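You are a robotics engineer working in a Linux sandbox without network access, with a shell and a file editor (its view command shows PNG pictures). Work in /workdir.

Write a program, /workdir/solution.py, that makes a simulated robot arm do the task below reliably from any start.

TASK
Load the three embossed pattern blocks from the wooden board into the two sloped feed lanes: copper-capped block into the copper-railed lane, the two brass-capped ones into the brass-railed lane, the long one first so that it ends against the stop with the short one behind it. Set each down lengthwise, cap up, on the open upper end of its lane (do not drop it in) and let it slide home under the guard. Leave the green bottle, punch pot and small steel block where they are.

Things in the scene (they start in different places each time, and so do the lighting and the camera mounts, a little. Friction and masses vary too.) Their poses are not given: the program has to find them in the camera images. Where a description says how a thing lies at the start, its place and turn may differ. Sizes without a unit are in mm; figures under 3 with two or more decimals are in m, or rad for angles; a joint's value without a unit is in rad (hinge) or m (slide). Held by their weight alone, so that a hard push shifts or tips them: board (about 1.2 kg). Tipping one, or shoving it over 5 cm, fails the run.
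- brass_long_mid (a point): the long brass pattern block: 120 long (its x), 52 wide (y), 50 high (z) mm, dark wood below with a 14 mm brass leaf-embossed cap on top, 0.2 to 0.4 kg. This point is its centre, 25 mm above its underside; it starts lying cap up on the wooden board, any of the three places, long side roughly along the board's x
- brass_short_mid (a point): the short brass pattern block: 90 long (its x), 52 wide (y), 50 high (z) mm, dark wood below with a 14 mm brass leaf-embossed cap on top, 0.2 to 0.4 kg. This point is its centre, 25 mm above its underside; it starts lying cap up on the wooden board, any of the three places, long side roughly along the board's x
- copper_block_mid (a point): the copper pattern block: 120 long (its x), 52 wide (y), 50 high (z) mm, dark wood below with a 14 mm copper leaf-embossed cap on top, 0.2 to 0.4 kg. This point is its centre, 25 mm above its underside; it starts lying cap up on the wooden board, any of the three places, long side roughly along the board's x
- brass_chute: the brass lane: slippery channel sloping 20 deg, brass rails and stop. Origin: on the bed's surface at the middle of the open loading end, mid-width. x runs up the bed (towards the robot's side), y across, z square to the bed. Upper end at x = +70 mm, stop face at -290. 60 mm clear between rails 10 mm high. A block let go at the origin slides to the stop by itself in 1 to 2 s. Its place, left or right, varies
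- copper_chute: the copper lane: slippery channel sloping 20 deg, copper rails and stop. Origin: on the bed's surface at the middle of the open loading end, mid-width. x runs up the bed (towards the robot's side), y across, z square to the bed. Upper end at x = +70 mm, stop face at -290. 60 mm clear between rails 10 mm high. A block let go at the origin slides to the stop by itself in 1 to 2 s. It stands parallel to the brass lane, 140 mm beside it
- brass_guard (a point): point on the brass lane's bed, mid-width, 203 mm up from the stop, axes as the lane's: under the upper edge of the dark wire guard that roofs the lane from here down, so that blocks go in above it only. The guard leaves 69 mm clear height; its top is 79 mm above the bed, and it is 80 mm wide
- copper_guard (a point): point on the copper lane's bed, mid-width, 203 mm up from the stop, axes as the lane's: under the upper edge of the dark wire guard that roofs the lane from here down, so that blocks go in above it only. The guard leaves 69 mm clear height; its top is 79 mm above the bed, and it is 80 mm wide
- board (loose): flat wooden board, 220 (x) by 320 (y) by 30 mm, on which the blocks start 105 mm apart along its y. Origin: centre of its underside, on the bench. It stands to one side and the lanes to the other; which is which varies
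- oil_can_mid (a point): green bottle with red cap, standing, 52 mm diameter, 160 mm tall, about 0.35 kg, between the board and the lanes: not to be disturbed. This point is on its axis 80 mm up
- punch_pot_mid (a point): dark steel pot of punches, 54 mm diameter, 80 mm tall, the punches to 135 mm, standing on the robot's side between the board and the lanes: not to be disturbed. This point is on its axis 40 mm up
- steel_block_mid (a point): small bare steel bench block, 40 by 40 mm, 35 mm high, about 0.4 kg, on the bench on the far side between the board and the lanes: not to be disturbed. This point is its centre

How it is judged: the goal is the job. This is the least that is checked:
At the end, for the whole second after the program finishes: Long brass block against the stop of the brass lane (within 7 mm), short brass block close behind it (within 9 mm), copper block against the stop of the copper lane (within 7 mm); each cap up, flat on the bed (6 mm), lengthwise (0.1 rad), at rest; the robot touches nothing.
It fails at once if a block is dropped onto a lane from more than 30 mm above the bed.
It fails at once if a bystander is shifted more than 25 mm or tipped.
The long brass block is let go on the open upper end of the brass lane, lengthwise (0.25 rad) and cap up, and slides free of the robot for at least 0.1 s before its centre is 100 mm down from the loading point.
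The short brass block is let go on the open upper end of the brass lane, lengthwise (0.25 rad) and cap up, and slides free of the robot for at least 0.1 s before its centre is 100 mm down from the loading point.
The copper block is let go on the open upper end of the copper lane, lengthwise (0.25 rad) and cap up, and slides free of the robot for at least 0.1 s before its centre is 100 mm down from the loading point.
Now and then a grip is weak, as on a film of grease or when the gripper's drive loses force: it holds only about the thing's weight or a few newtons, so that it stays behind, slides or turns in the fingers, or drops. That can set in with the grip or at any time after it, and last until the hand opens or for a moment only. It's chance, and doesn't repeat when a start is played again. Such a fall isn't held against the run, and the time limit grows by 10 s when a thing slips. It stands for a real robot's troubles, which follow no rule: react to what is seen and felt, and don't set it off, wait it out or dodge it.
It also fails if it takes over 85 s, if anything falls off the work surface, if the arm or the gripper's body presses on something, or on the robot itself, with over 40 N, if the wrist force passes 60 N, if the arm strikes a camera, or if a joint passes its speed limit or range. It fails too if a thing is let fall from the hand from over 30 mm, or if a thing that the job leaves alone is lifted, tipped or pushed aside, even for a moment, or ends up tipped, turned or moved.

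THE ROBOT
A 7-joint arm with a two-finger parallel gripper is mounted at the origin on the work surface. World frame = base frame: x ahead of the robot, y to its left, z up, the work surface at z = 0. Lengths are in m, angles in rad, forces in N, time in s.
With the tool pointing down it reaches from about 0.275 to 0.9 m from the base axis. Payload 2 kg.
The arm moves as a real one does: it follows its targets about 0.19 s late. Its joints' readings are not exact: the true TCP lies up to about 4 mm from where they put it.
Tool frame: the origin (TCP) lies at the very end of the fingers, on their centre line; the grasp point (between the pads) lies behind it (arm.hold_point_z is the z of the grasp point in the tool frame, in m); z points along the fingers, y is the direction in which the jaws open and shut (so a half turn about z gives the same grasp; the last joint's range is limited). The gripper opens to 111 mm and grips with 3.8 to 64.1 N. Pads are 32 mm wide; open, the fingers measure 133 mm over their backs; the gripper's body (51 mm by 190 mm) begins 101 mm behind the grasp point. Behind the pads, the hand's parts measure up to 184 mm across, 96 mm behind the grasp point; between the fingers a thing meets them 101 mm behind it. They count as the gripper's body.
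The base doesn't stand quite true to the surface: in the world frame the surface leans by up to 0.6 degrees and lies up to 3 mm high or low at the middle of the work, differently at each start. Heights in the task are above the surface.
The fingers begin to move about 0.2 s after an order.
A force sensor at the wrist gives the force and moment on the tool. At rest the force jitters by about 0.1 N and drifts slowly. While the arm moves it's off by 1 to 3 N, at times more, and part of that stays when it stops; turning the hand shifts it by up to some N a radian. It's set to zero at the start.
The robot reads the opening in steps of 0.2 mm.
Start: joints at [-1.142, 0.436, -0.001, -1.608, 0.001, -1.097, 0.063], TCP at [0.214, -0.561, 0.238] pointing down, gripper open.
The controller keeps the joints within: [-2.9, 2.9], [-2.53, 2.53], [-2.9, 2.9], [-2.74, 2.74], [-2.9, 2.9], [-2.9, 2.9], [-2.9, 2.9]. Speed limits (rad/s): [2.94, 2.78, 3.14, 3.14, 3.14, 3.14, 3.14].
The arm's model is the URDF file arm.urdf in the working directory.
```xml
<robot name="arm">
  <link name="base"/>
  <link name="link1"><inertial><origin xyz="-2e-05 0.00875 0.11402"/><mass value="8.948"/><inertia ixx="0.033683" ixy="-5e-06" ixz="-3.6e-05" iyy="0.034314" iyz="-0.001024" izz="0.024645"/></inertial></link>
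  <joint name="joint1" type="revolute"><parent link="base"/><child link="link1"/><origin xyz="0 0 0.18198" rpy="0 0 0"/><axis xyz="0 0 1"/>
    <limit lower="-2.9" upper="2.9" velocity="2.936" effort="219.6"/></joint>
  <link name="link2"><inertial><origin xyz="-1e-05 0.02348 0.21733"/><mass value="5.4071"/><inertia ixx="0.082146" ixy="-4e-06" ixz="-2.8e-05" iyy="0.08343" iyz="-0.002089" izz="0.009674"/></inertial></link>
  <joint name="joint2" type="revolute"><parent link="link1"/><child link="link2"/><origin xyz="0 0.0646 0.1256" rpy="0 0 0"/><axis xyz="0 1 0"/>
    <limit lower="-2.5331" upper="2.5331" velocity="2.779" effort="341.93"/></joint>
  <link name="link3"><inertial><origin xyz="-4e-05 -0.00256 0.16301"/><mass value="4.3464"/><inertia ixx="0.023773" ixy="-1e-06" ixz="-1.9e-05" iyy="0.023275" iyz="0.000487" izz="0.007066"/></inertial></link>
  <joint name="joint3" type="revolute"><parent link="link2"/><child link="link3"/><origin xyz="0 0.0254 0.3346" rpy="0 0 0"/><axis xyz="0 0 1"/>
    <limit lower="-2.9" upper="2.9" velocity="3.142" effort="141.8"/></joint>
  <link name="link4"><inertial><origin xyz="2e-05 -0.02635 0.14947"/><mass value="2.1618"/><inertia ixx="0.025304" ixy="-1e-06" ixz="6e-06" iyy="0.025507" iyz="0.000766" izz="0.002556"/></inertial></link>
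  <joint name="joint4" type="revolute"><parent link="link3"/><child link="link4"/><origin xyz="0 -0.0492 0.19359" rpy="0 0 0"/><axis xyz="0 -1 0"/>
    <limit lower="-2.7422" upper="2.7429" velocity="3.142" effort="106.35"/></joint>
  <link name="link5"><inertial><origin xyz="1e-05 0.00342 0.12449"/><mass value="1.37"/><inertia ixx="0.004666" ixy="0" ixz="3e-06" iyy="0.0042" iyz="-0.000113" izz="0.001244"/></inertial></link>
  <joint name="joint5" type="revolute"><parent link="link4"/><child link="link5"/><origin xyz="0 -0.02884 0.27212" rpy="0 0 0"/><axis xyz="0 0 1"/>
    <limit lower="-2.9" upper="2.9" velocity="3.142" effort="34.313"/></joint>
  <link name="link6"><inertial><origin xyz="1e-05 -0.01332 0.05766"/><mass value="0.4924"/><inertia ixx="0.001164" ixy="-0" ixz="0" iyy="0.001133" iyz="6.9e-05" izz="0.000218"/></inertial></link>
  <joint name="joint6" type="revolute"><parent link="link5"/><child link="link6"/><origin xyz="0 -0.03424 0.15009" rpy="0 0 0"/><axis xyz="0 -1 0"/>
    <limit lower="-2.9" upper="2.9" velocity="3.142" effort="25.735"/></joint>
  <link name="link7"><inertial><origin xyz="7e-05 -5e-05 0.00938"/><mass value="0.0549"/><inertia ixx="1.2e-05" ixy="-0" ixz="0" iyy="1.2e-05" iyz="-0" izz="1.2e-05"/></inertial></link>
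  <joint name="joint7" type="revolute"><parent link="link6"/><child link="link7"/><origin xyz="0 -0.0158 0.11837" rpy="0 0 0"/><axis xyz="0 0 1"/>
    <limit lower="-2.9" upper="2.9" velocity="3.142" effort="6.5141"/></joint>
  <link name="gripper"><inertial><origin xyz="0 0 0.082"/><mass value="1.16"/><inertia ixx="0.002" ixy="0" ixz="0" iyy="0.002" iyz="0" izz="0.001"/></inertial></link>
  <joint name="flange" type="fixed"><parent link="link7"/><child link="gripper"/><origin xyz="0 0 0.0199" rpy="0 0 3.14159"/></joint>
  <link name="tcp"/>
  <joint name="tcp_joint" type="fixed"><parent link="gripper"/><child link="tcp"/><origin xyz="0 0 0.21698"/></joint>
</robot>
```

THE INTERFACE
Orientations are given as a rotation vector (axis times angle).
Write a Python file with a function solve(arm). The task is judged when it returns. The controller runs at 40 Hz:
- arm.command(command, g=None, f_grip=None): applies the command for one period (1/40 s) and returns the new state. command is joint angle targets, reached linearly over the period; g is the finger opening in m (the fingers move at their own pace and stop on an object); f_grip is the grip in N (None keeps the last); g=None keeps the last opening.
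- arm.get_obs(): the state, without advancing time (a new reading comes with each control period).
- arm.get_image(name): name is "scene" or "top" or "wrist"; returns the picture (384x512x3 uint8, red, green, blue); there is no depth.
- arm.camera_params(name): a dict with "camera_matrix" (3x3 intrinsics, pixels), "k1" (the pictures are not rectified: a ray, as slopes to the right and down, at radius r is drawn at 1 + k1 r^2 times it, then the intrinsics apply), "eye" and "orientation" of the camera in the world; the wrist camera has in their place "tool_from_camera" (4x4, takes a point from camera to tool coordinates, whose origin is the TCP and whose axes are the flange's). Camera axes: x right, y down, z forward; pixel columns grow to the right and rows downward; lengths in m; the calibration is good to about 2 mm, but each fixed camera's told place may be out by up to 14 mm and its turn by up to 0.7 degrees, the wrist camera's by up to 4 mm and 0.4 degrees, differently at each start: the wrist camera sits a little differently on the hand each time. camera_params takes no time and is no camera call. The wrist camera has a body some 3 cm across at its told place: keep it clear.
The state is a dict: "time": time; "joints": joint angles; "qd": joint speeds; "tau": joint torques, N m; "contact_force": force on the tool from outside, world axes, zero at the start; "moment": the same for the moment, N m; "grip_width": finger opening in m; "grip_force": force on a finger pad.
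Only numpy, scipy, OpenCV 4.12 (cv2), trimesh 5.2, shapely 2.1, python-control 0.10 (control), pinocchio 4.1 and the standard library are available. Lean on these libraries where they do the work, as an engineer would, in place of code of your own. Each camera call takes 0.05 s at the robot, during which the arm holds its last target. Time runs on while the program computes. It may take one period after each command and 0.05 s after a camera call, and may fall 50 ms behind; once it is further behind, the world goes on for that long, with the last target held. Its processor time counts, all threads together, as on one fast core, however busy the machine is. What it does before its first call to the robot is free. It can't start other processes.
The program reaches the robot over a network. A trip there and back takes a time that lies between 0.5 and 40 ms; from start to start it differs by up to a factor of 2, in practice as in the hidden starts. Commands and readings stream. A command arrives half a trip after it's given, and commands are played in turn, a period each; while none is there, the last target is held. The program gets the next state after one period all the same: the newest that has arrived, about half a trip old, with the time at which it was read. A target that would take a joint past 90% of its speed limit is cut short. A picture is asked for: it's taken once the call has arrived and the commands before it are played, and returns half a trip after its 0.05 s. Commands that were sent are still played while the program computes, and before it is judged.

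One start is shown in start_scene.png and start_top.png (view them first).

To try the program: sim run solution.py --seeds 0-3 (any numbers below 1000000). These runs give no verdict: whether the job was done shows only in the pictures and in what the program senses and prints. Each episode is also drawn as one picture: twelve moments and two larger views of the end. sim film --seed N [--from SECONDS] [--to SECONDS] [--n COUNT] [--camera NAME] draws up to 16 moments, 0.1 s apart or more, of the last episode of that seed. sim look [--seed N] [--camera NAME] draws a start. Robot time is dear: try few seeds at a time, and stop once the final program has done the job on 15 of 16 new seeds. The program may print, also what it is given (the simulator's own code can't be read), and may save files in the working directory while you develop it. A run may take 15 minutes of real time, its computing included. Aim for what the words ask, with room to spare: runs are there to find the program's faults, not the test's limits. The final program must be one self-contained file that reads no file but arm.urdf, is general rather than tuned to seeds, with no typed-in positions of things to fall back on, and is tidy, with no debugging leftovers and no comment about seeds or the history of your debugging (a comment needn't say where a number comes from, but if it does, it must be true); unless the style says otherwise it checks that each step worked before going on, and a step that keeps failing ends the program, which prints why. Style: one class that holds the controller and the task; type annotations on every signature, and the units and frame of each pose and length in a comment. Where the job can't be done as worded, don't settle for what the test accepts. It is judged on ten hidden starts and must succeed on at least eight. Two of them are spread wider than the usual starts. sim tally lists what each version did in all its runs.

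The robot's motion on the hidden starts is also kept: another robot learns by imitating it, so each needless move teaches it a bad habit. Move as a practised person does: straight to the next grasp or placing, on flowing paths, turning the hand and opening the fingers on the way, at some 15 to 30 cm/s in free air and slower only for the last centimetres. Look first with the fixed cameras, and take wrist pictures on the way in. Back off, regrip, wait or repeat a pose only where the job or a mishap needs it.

```bash
cd /workdir; ls -la; cat arm.urdf | head -5; sim --help; nproc
```

View /workdir/start_scene.png

View /workdir/start_top.png

```text
total 592
drwxr-xr-x  3 agent agent   4096 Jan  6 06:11 .
drwxr-xr-x 23 root  root    4096 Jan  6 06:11 ..
-rw-r--r--  1 agent agent   3482 Jan  1  1970 arm.urdf
drwxr-xr-x  2 agent agent   4096 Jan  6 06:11 pics
-rw-r--r--  1 agent agent 295178 Jan  1  1970 start_scene.png
-rw-r--r--  1 agent agent 288895 Jan  1  1970 start_top.png
<robot name="arm">
  <link name="base"/>
  <link name="link1"><inertial><origin xyz="-2e-05 0.00875 0.11402"/><mass value="8.948"/><inertia ixx="0.033683" ixy="-5e-06" ixz="-3.6e-05" iyy="0.034314" iyz="-0.001024" izz="0.024645"/></inertial></link>
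  <joint name="joint1" type="revolute"><parent link="base"/><child link="link1"/><origin xyz="0 0 0.18198" rpy="0 0 0"/><axis xyz="0 0 1"/>
    <limit lower="-2.9" upper="2.9" velocity="2.936" effort="219.6"/></joint>
usage: sim [-h] {run,look,film,tally} ...

positional arguments:
  {run,look,film,tally}

options:
  -h, --help            show this help message and exit
4
```

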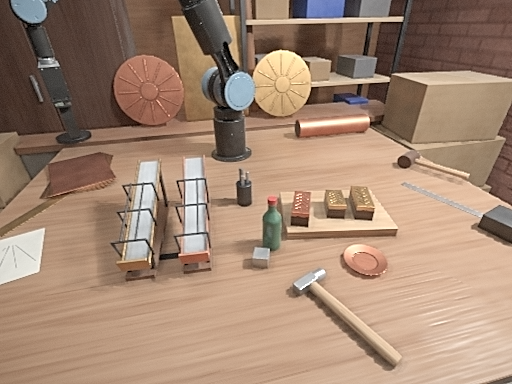

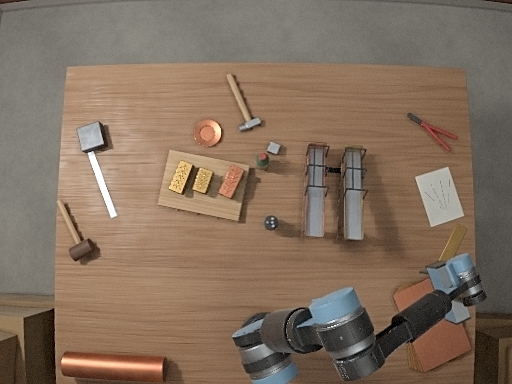

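```bash
cd /workdir; sim run --help; sim look --help; sim film --help; sim tally; ls pics; python3 -c "import matplotlib; print('mpl')"; python3 --version
```

```bash
cd /workdir; mkdir -p data; cat > grab.py <<'E'
import numpy as np, pickle, time, os
def solve(arm):
    d={}
    for n in ("scene","top","wrist"):
        d[n]=arm.get_image(n); d[n+"_p"]=arm.camera_params(n)
    d["obs"]=arm.get_obs()
    print({k:v for k,v in d.items() if k.endswith("_p") or k=="obs"}, arm.hold_point_z, [a for a in dir(arm) if a[0]!="_"])
    pickle.dump(d,open(f"data/s_{time.time():.3f}_{os.getpid()}.pkl","wb"))
E
time sim run grab.py --seeds 0-0; ls data pics
```

```text
usage: sim run [-h] [--seeds SEEDS] [--film] program

positional arguments:
  program

options:
  -h, --help     show this help message and exit
  --seeds SEEDS
  --film
usage: sim look [-h] [--seed SEED] [--camera CAMERA]

options:
  -h, --help       show this help message and exit
  --seed SEED
  --camera CAMERA
usage: sim film [-h] [--seed SEED] [--from START] [--to STOP] [--n N]
                [--camera CAMERA]

options:
  -h, --help       show this help message and exit
  --seed SEED
  --from START
  --to STOP
  --n N
  --camera CAMERA
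no runs yet
mpl
Python 3.13.15
```

```text
seed 0: ran (1.49 s)
  peaks (forces smoothed over 0.04 s; joint_speed as a share of its limit): {'wrist_N': 0.02, 'joint_speed': 0.0}
  printed:
    {'scene_p': {'camera_matrix': array([[276.15672268,   0.        , 255.03596378],
           [  0.        , 276.15672268, 189.25213389],
           [  0.        ,   0.        ,   1.        ]]), 'k1': 0.00030801335507691, 'eye': array([ 1.2507583 , -0.17860524,  0.54287826]), 'orientation': array([-1.72502892, -1.37883969,  0.76439662])}, 'top_p': {'camera_matrix': array([[467.5782754 ,   0.        , 261.92147085],
           [  0.        , 467.5782754 , 194.40111307],
           [  0.        ,   0.        ,   1.        ]]), 'k1': -0.1915016873608098, 'eye': array([ 0.35032035, -0.01114286,  1.81383721]), 'orientation': array([-2.16095919,  2.15017576, -0.12560691])}, 'wrist_p': {'camera_matrix': array([[289.50619383,   0.        , 254.39519011],
           [  0.        , 289.50619383, 193.49966044],
           [  0.        ,   0.        ,   1.        ]]), 'k1': -0.0335733402396767, 'tool_from_camera': array([[ 5.35237214e-04, -9.69531541e-01, -2.44965924e-01,
             7.71804913e-02],
           [ 9.99999792e-01,  4.31041567e-04,  4.78959302e-04,
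            -1.56284176e-02],
           [-3.58775655e-04, -2.44966129e-01,  9.69531571e-01,
            -1.97545686e-01],
           [ 0.00000000e+00,  0.00000000e+00,  0.00000000e+00,
             1.00000000e+00]])}, 'obs': {'time': 0.1833, 'joints': array([-1.14159496e+00,  4.36302374e-01, -1.13152800e-03, -1.60821057e+00,
            7.27063200e-04, -1.09712598e+00,  6.30010792e-02]), 'qd': array([-7.41708682e-04, -2.52742591e-03,  4.07334867e-05, -3.69079626e-04,
           -1.88985538e-04, -1.16929659e-03, -8.11583495e-04]), 'tau': array([-1.19172908e-01, -4.47179219e+01, -2.08233319e+00,  1.52998224e+01,
           -7.17858630e-01,  2.19005490e-02,  4.40509257e-03]), 'contact_force': array([0.03778978, 0.07393055, 0.03109338]), 'moment': array([0.00086422, 0.00123179, 0.00269391]), 'grip_force': 0.0, 'grip_width': 0.11105399999999999}} -0.0115 ['MotionError', 'camera_params', 'command', 'get_image', 'get_obs', 'hold_point_z']
1 run
data:
s_1799215934.574_965.pkl

pics:

real	0m7.394s
user	0m0.065s
sys	0m0.020s
```

```bash
cd /workdir; mv data/s_* data/seed0.pkl; sed -i '/print/d' grab.py; for s in 1 2 3 4 5 6 7 8 9 10 11; do sim run grab.py --seeds $s-$s >/dev/null; mv data/s_* data/seed$s.pkl; done; ls data; sim look --seed 1; ls . pics
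cat > mont.py <<'E'
import pickle,cv2,numpy as np
for n in ("top","scene"):
    ims=[pickle.load(open(f"data/seed{s}.pkl","rb"))[n] for s in range(12)]
    cv2.imwrite(f"m_{n}.png",np.vstack([np.hstack(ims[i*3:i*3+3]) for i in range(4)])[...,::-1])
for s in range(12):
    d=pickle.load(open(f"data/seed{s}.pkl","rb"))
    for n in("top","scene"): p=d[n+"_p"];print(s,n,p["eye"].round(3),p["orientation"].round(2),p["camera_matrix"][0,0].round(),round(p["k1"],3))
    print(d["wrist_p"]["tool_from_camera"][:3,3],d["wrist_p"]["camera_matrix"][0,0],d["obs"]["joints"].round(2))
E
python3 mont.py
```

```text
seed0.pkl
seed1.pkl
seed10.pkl
seed11.pkl
seed2.pkl
seed3.pkl
seed4.pkl
seed5.pkl
seed6.pkl
seed7.pkl
seed8.pkl
seed9.pkl
picture: /workdir/pics/look_1.png
.:
arm.urdf
data
grab.py
pics
start_scene.png
start_top.png

pics:
look_1.png
0 top [ 0.35  -0.011  1.814] [-2.16  2.15 -0.13] 468.0 -0.192
0 scene [ 1.251 -0.179  0.543] [-1.73 -1.38  0.76] 276.0 0.0
[ 0.07718049 -0.01562842 -0.19754569] 289.50619382664524 [-1.14  0.44 -0.   -1.61  0.   -1.1   0.06]
1 top [0.354 0.024 1.788] [-2.18  2.15 -0.14] 468.0 -0.192
1 scene [ 1.243 -0.152  0.528] [-1.77 -1.4   0.78] 276.0 0.0
[ 0.07718026 -0.01562615 -0.19754594] 289.50619382664524 [-1.14  0.44 -0.   -1.61  0.   -1.1   0.06]
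2 top [ 0.341 -0.022  1.796] [-2.14  2.14 -0.1 ] 468.0 -0.192
2 scene [ 1.22  -0.147  0.527] [-1.72 -1.39  0.75] 276.0 0.0
[ 0.07718097 -0.0156231  -0.19754643] 289.50619382664524 [-1.14  0.44 -0.   -1.61  0.   -1.1   0.06]
3 top [ 0.355 -0.019  1.823] [-2.18  2.15 -0.11] 468.0 -0.192
3 scene [ 1.235 -0.142  0.532] [-1.72 -1.41  0.8 ] 276.0 0.0
[ 0.07718005 -0.01562687 -0.19754581] 289.50619382664524 [-1.14  0.44 -0.   -1.61  0.   -1.1   0.06]
4 top [ 0.367 -0.003  1.81 ] [-2.13  2.2  -0.13] 468.0 -0.192
4 scene [ 1.268 -0.153  0.53 ] [-1.66 -1.38  0.82] 276.0 0.0
[ 0.07718023 -0.01562618 -0.19754593] 289.50619382664524 [-1.14  0.44 -0.   -1.61  0.   -1.1   0.06]
5 top [ 0.348 -0.016  1.816] [-2.15  2.17 -0.12] 468.0 -0.192
5 scene [ 1.267 -0.155  0.532] [-1.7  -1.39  0.8 ] 276.0 0.0
[ 0.077181   -0.01562455 -0.19754626] 289.50619382664524 [-1.14  0.44 -0.   -1.61  0.   -1.1   0.06]
6 top [0.348 0.003 1.793] [-2.18  2.13 -0.16] 468.0 -0.192
6 scene [ 1.258 -0.142  0.542] [-1.7  -1.42  0.79] 276.0 0.0
[ 0.07718001 -0.01562647 -0.19754586] 289.50619382664524 [-1.14  0.44 -0.   -1.61  0.   -1.1   0.06]
7 top [ 0.315 -0.017  1.797] [-2.17  2.1  -0.14] 468.0 -0.192
7 scene [ 1.219 -0.165  0.516] [-1.76 -1.35  0.78] 276.0 0.0
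[ 0.07717908 -0.01562468 -0.19754593] 289.50619382664524 [-1.14  0.44 -0.   -1.61  0.   -1.1   0.06]
8 top [0.35  0.011 1.828] [-2.18  2.14 -0.14] 468.0 -0.192
8 scene [ 1.256 -0.132  0.527] [-1.71 -1.43  0.81] 276.0 0.0
[ 0.07718021 -0.01562287 -0.19754634] 289.50619382664524 [-1.14  0.44 -0.   -1.61  0.   -1.1   0.06]
9 top [0.376 0.005 1.808] [-2.17  2.14 -0.12] 468.0 -0.192
9 scene [ 1.221 -0.149  0.536] [-1.73 -1.37  0.76] 276.0 0.0
[ 0.07718346 -0.01562443 -0.19754666] 289.50619382664524 [-1.14  0.44 -0.   -1.61  0.   -1.1   0.06]
10 top [ 0.353 -0.019  1.812] [-2.11  2.18 -0.09] 468.0 -0.192
10 scene [ 1.265 -0.157  0.513] [-1.68 -1.4   0.77] 276.0 0.0
[ 0.07718118 -0.01562715 -0.19754596] 289.50619382664524 [-1.14  0.44 -0.   -1.61  0.   -1.1   0.06]
11 top [0.346 0.005 1.823] [-2.17  2.17 -0.11] 468.0 -0.192
11 scene [ 1.229 -0.156  0.545] [-1.78 -1.38  0.76] 276.0 0.0
[ 0.0771804  -0.01562183 -0.19754649] 289.50619382664524 [-1.14  0.44 -0.   -1.61  0.   -1.1   0.06]
```

View /workdir/m_top.png

View /workdir/m_scene.png

View /workdir/pics/look_1.png

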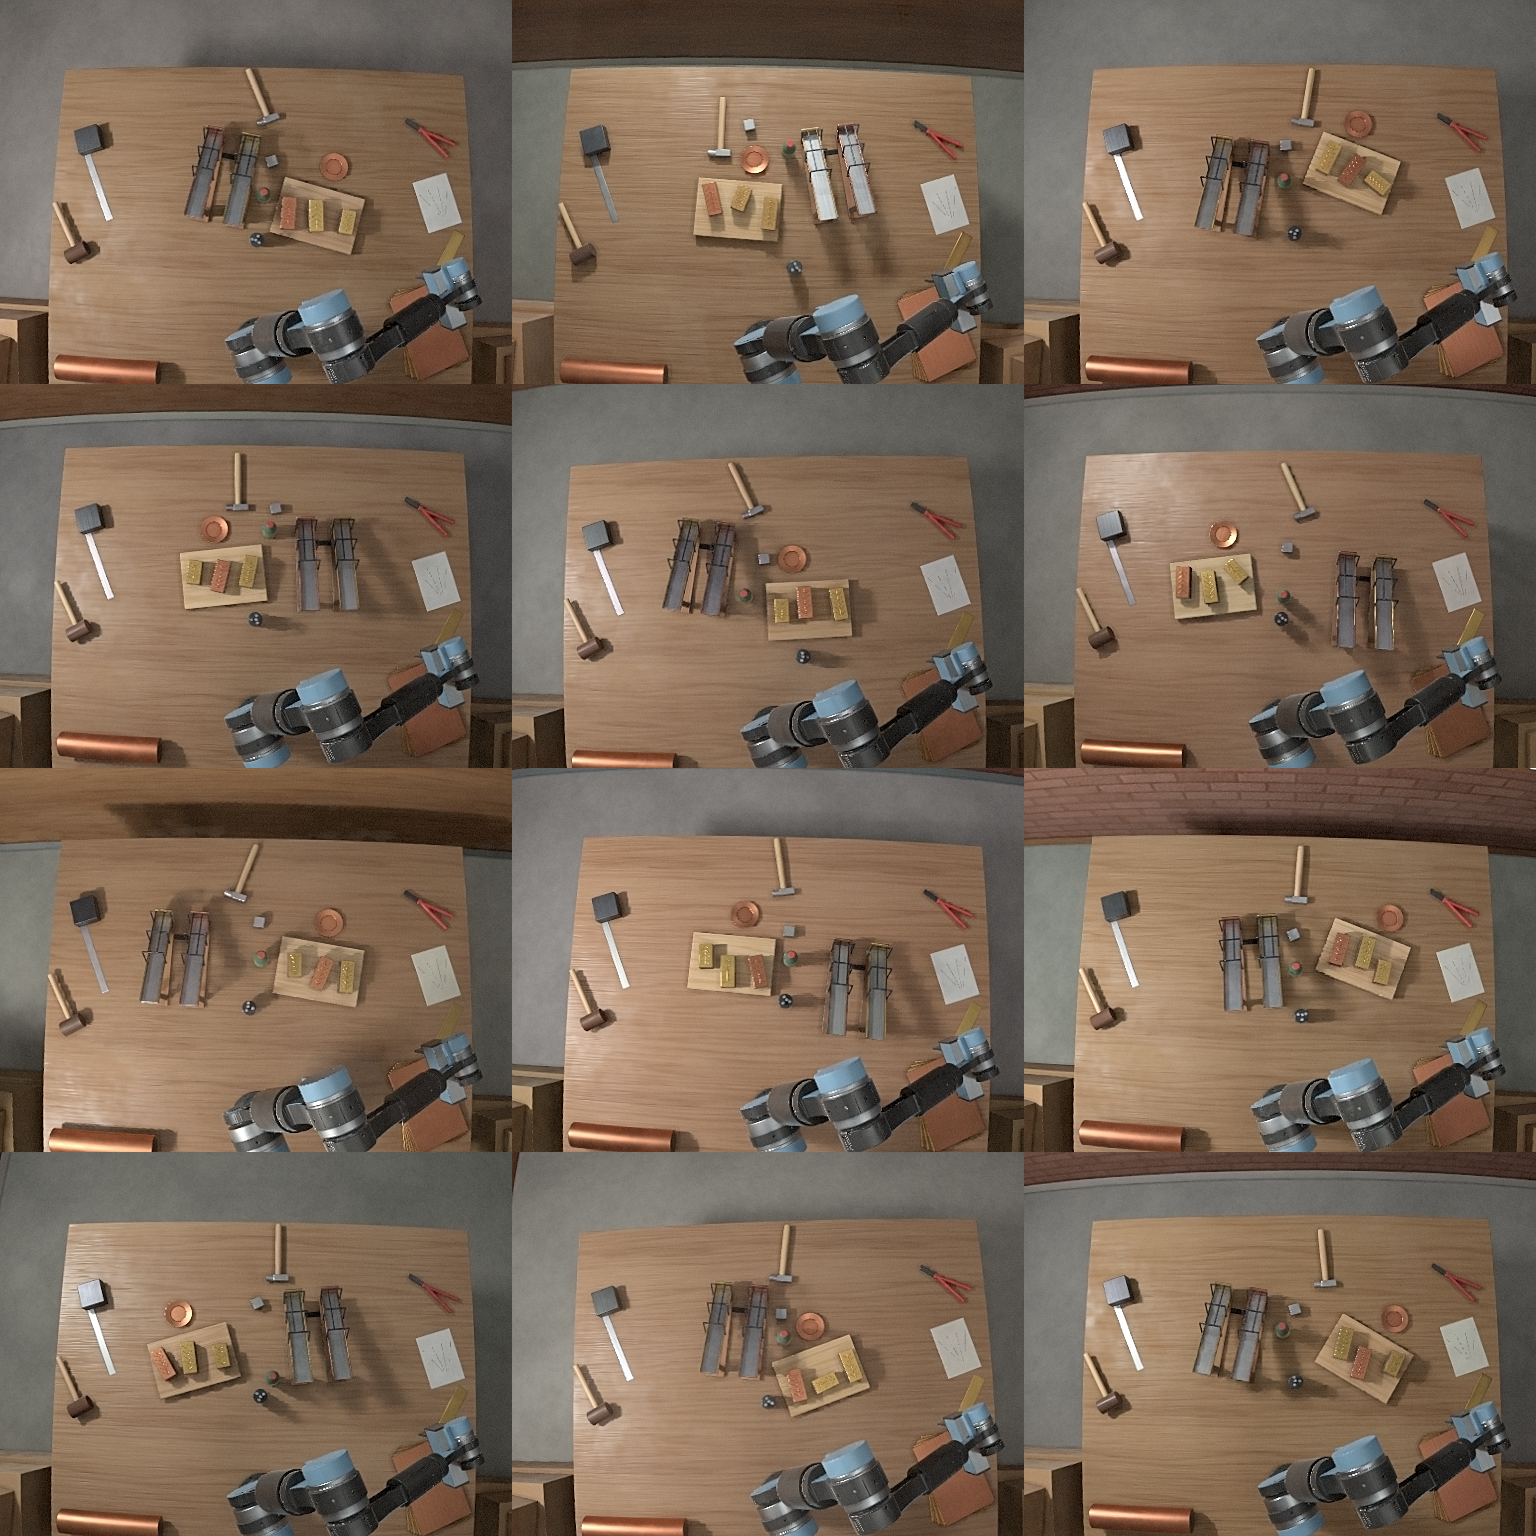

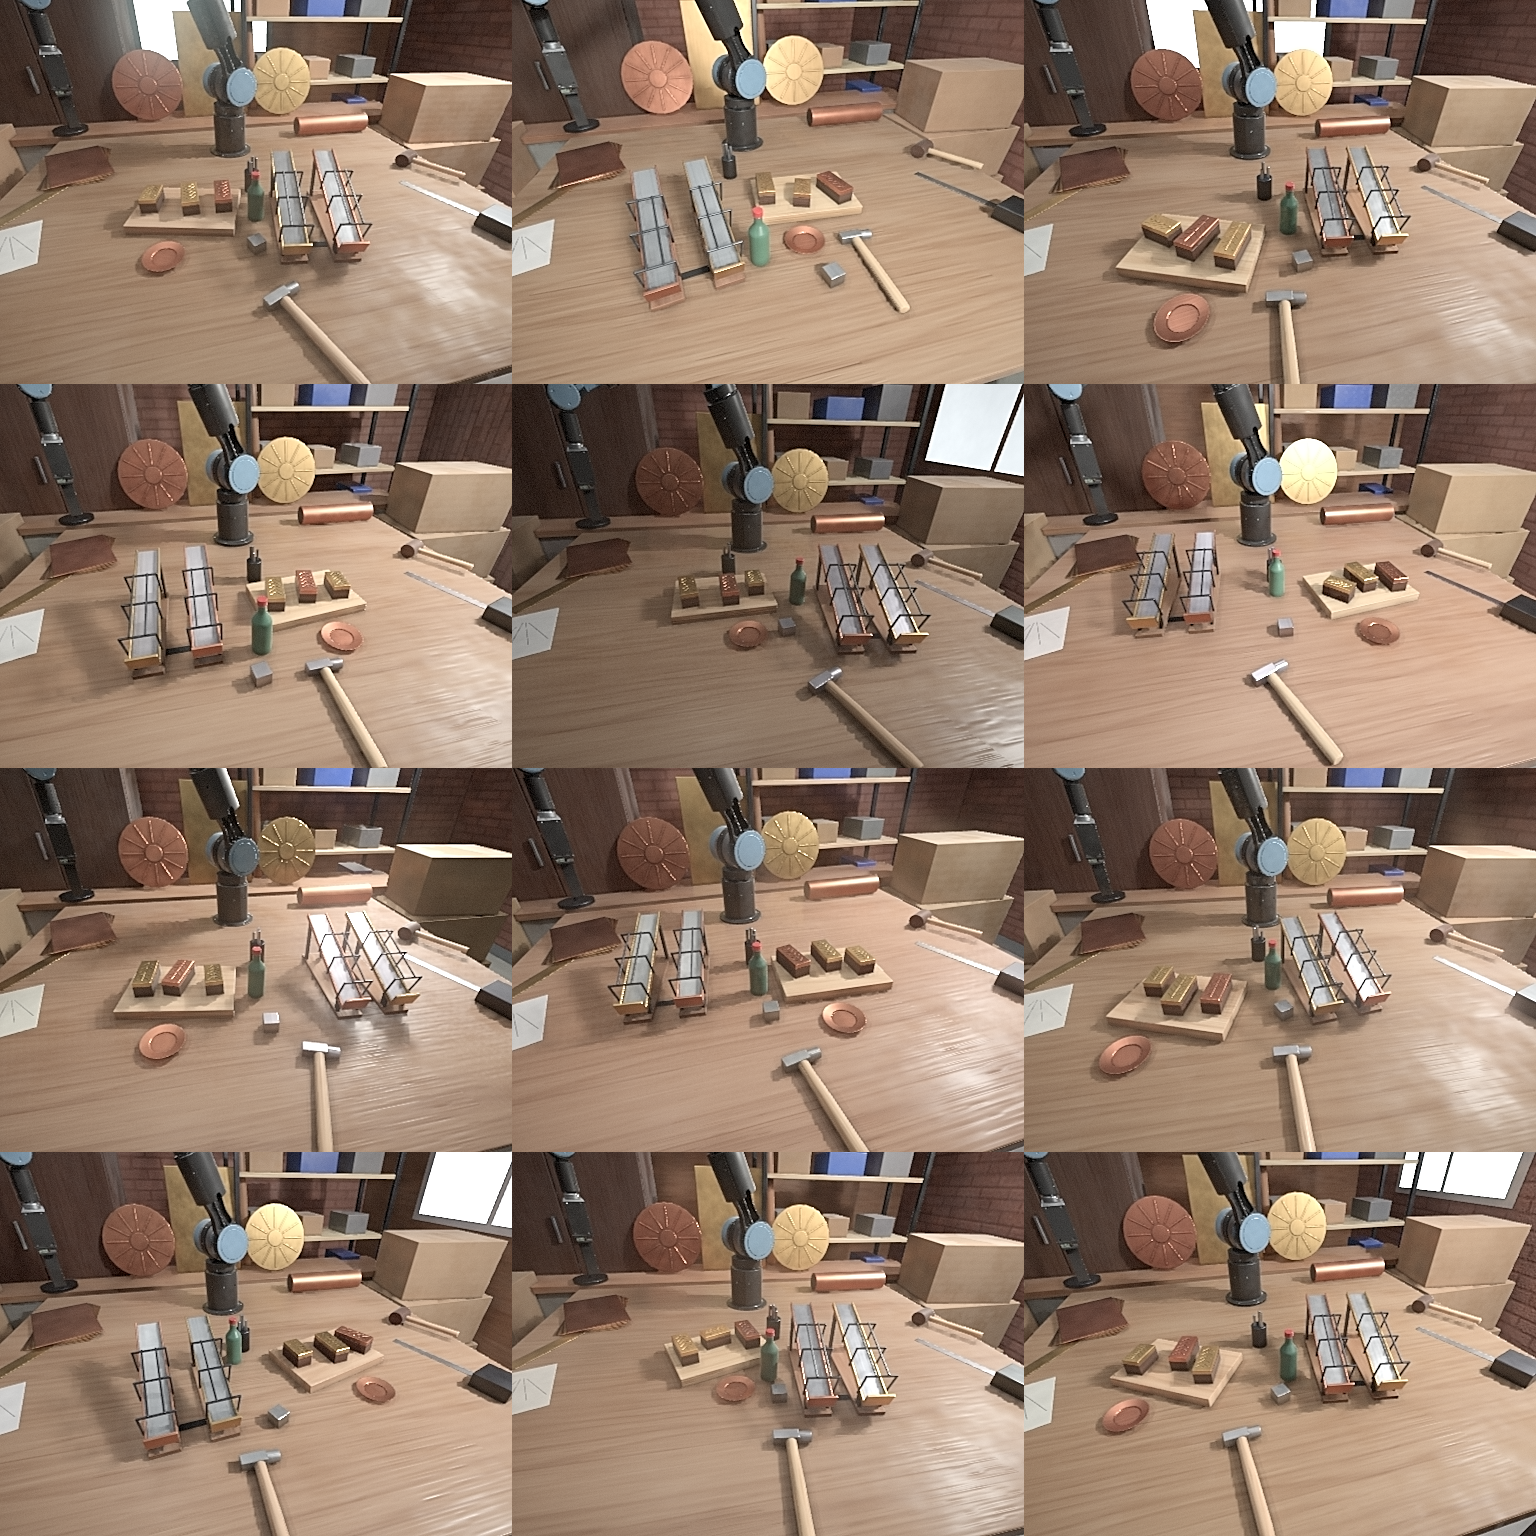

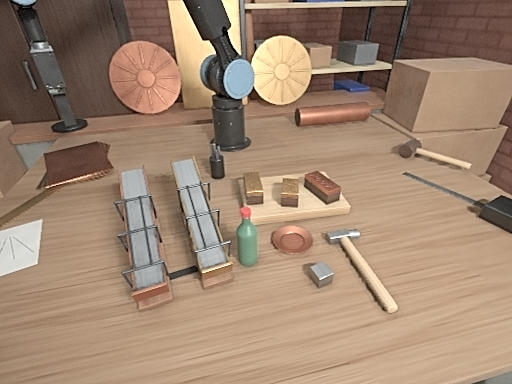

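```bash
cd /workdir; cat > z.py <<'E'
import pickle,cv2,numpy as np
def L(s): return pickle.load(open(f"data/seed{s}.pkl","rb"))
cv2.imwrite("z1.png",np.vstack([cv2.resize(L(s)["top"][100:280,170:390],None,fx=4,fy=4,interpolation=cv2.INTER_CUBIC) for s in (1,10)])[...,::-1])
cv2.imwrite("z2.png",np.vstack([cv2.resize(L(s)["scene"][140:320,100:400],None,fx=4,fy=4,interpolation=cv2.INTER_CUBIC) for s in (1,2)])[...,::-1])
cv2.imwrite("z3.png",L(1)["wrist"][...,::-1])
E
python3 z.py
```

View /workdir/z1.png

View /workdir/z2.png

View /workdir/z3.png

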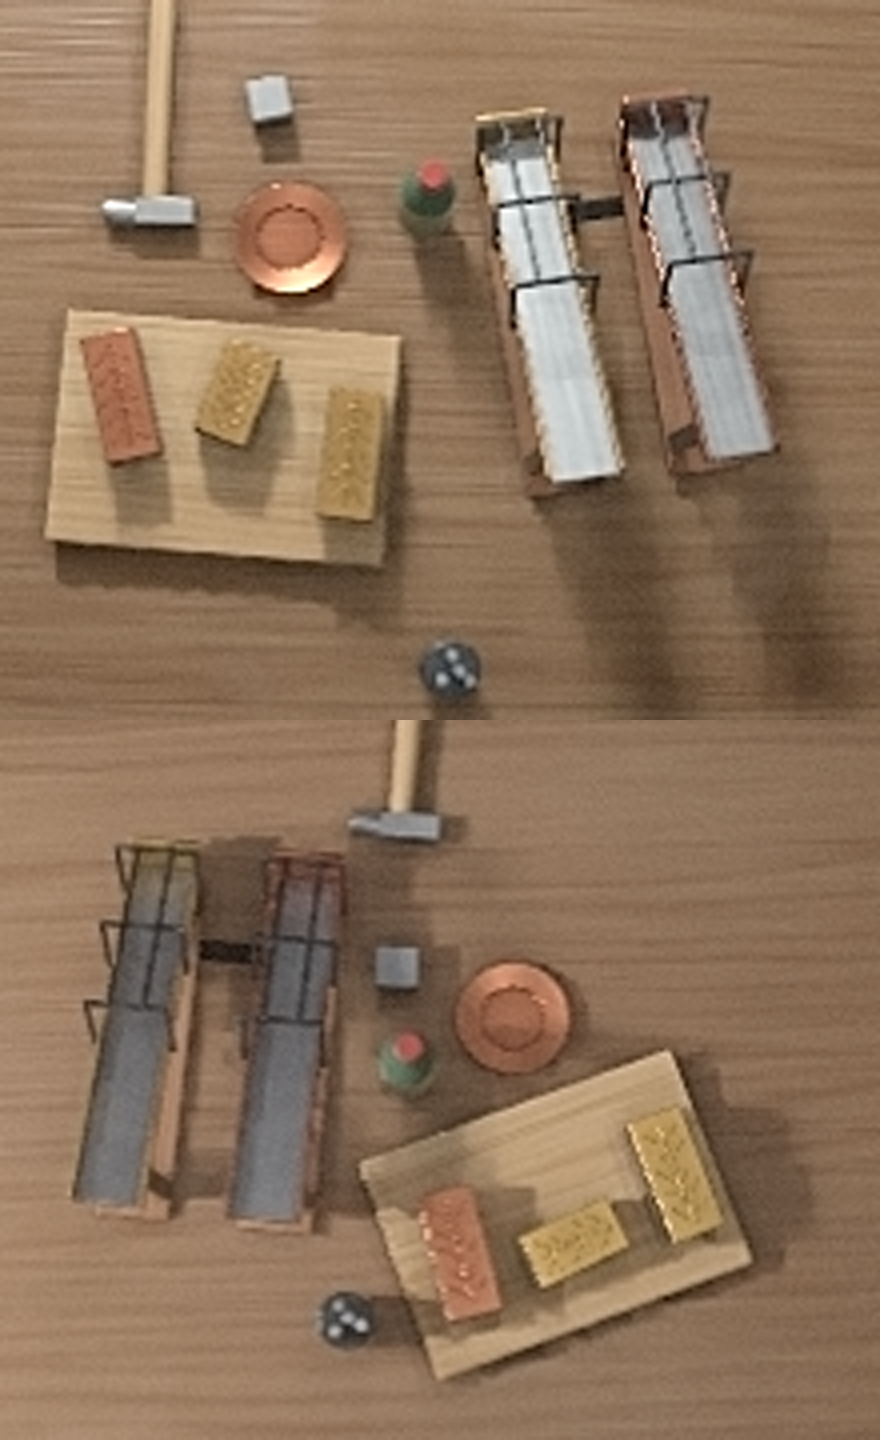

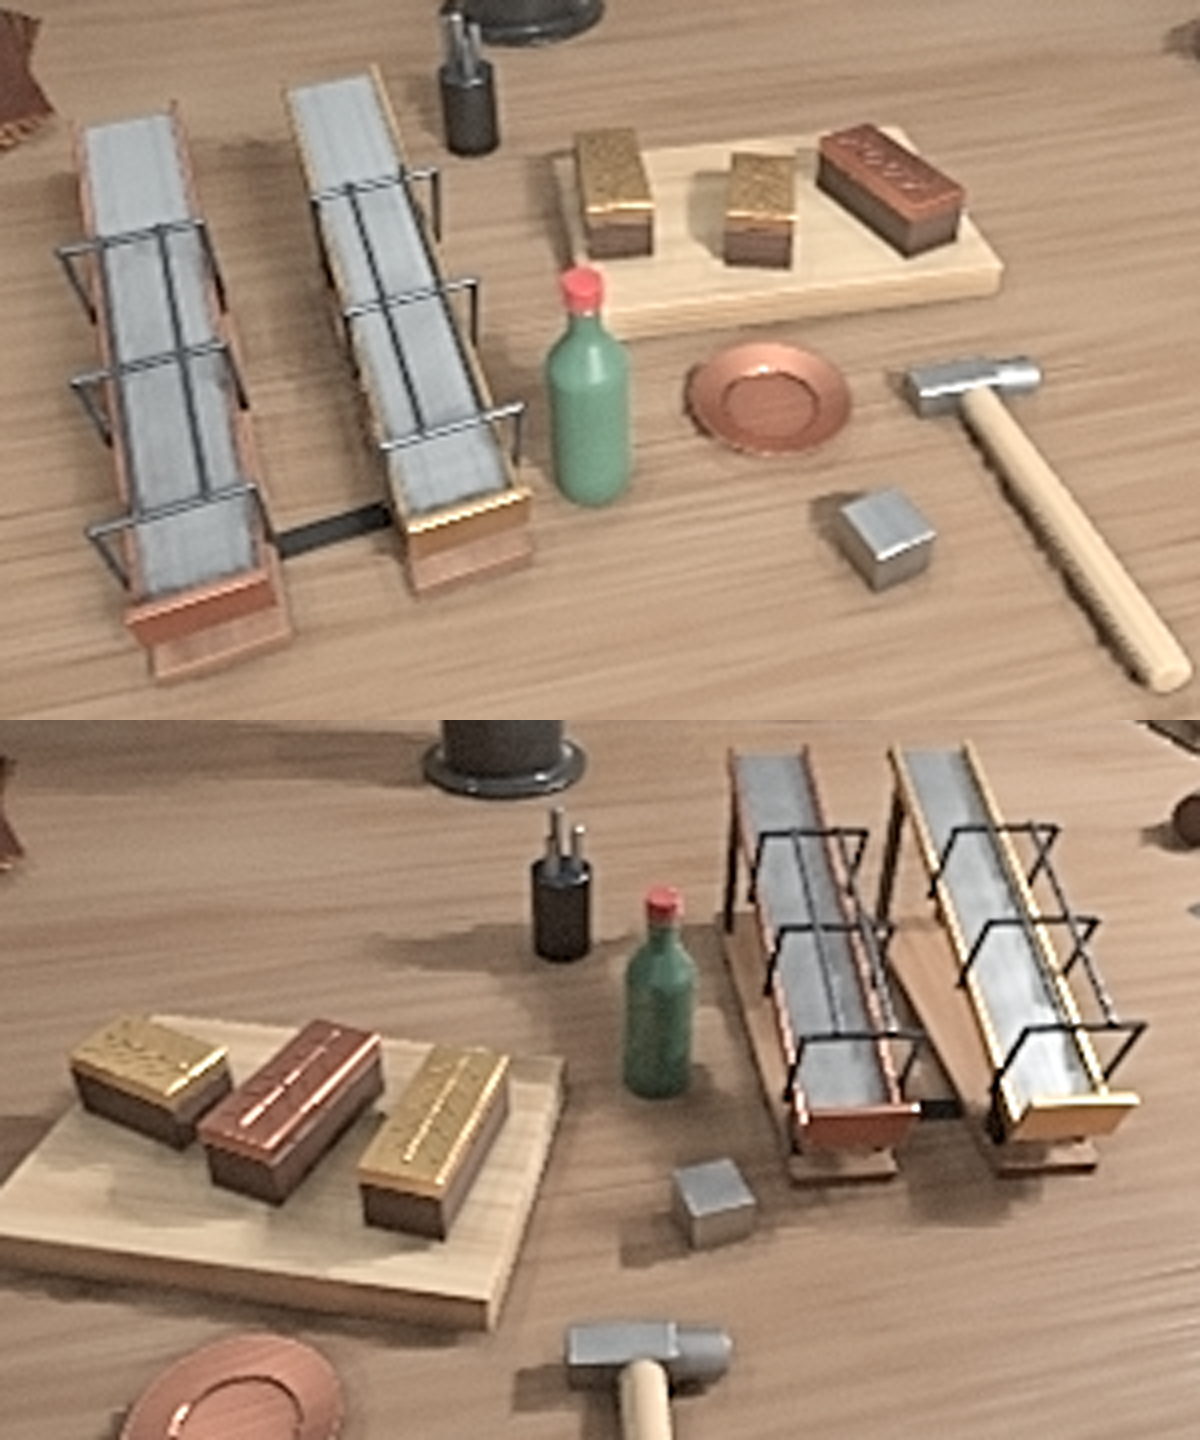

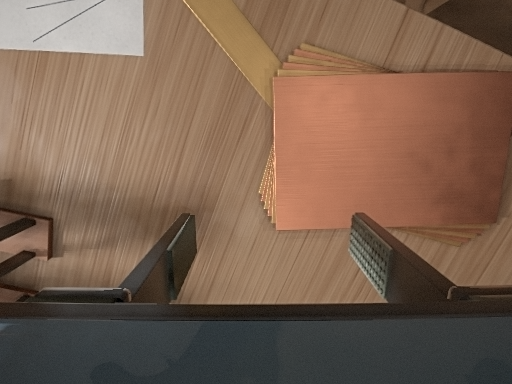

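```bash
cd /workdir; cat > util.py <<'E'
import pickle,cv2,numpy as np
from scipy.spatial.transform import Rotation as Rot
def L(s): return pickle.load(open(f"data/seed{s}.pkl","rb"))
def proj(p,P):
    R=Rot.from_rotvec(p["orientation"]).as_matrix()
    c=(P-p["eye"])@R; xy=c[...,:2]/c[...,2:]
    xy=xy*(1+p["k1"]*(xy**2).sum(-1,keepdims=True)); K=p["camera_matrix"]
    return xy*K[0,0]+K[:2,2]
def ortho(im,p,z,res=0.003):
    X,Y=np.meshgrid(np.arange(.95,.2,-res),np.arange(.6,-.6,-res),indexing="ij")
    uv=proj(p,np.dstack([X,Y,0*X+z])).astype(np.float32)
    return cv2.remap(im,uv[...,0],uv[...,1],cv2.INTER_LINEAR)
def grid(ims,n):
    ims=list(ims)
    while len(ims)%n: ims.append(ims[0]*0)
    return np.vstack([np.hstack(ims[i:i+n]) for i in range(0,len(ims),n)])
E
cat > z.py <<'E'
from util import *
out=[]
for s in range(12):
    d=L(s); o=ortho(d["top"],d["top_p"],.08)
    l=np.log(cv2.GaussianBlur(o.astype(np.float32),(0,0),.8)+4)
    a=l[...,0]-l[...,1]; b=l[...,1]-l[...,2]
    print(s,np.median(a),np.median(b)); 
    a-=np.median(a); b-=np.median(b)
    out.append(np.clip(np.dstack([128+a*400,128+b*400,128+0*a]),0,255).astype(np.uint8))
cv2.imwrite("z1.png",grid(out,4)[...,::-1])
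E
python3 z.py
```

View /workdir/z1.png

```text
0 0.2174294 0.2530477
1 0.21150017 0.25381494
2 0.23573852 0.25997567
3 0.21405983 0.23327208
4 0.21482229 0.22459936
5 0.2303791 0.22308731
6 0.22792983 0.24781108
7 0.23195791 0.22652817
8 0.21001053 0.2635107
9 0.20457911 0.2376008
10 0.2149055 0.22616291
11 0.21535921 0.28051376
```

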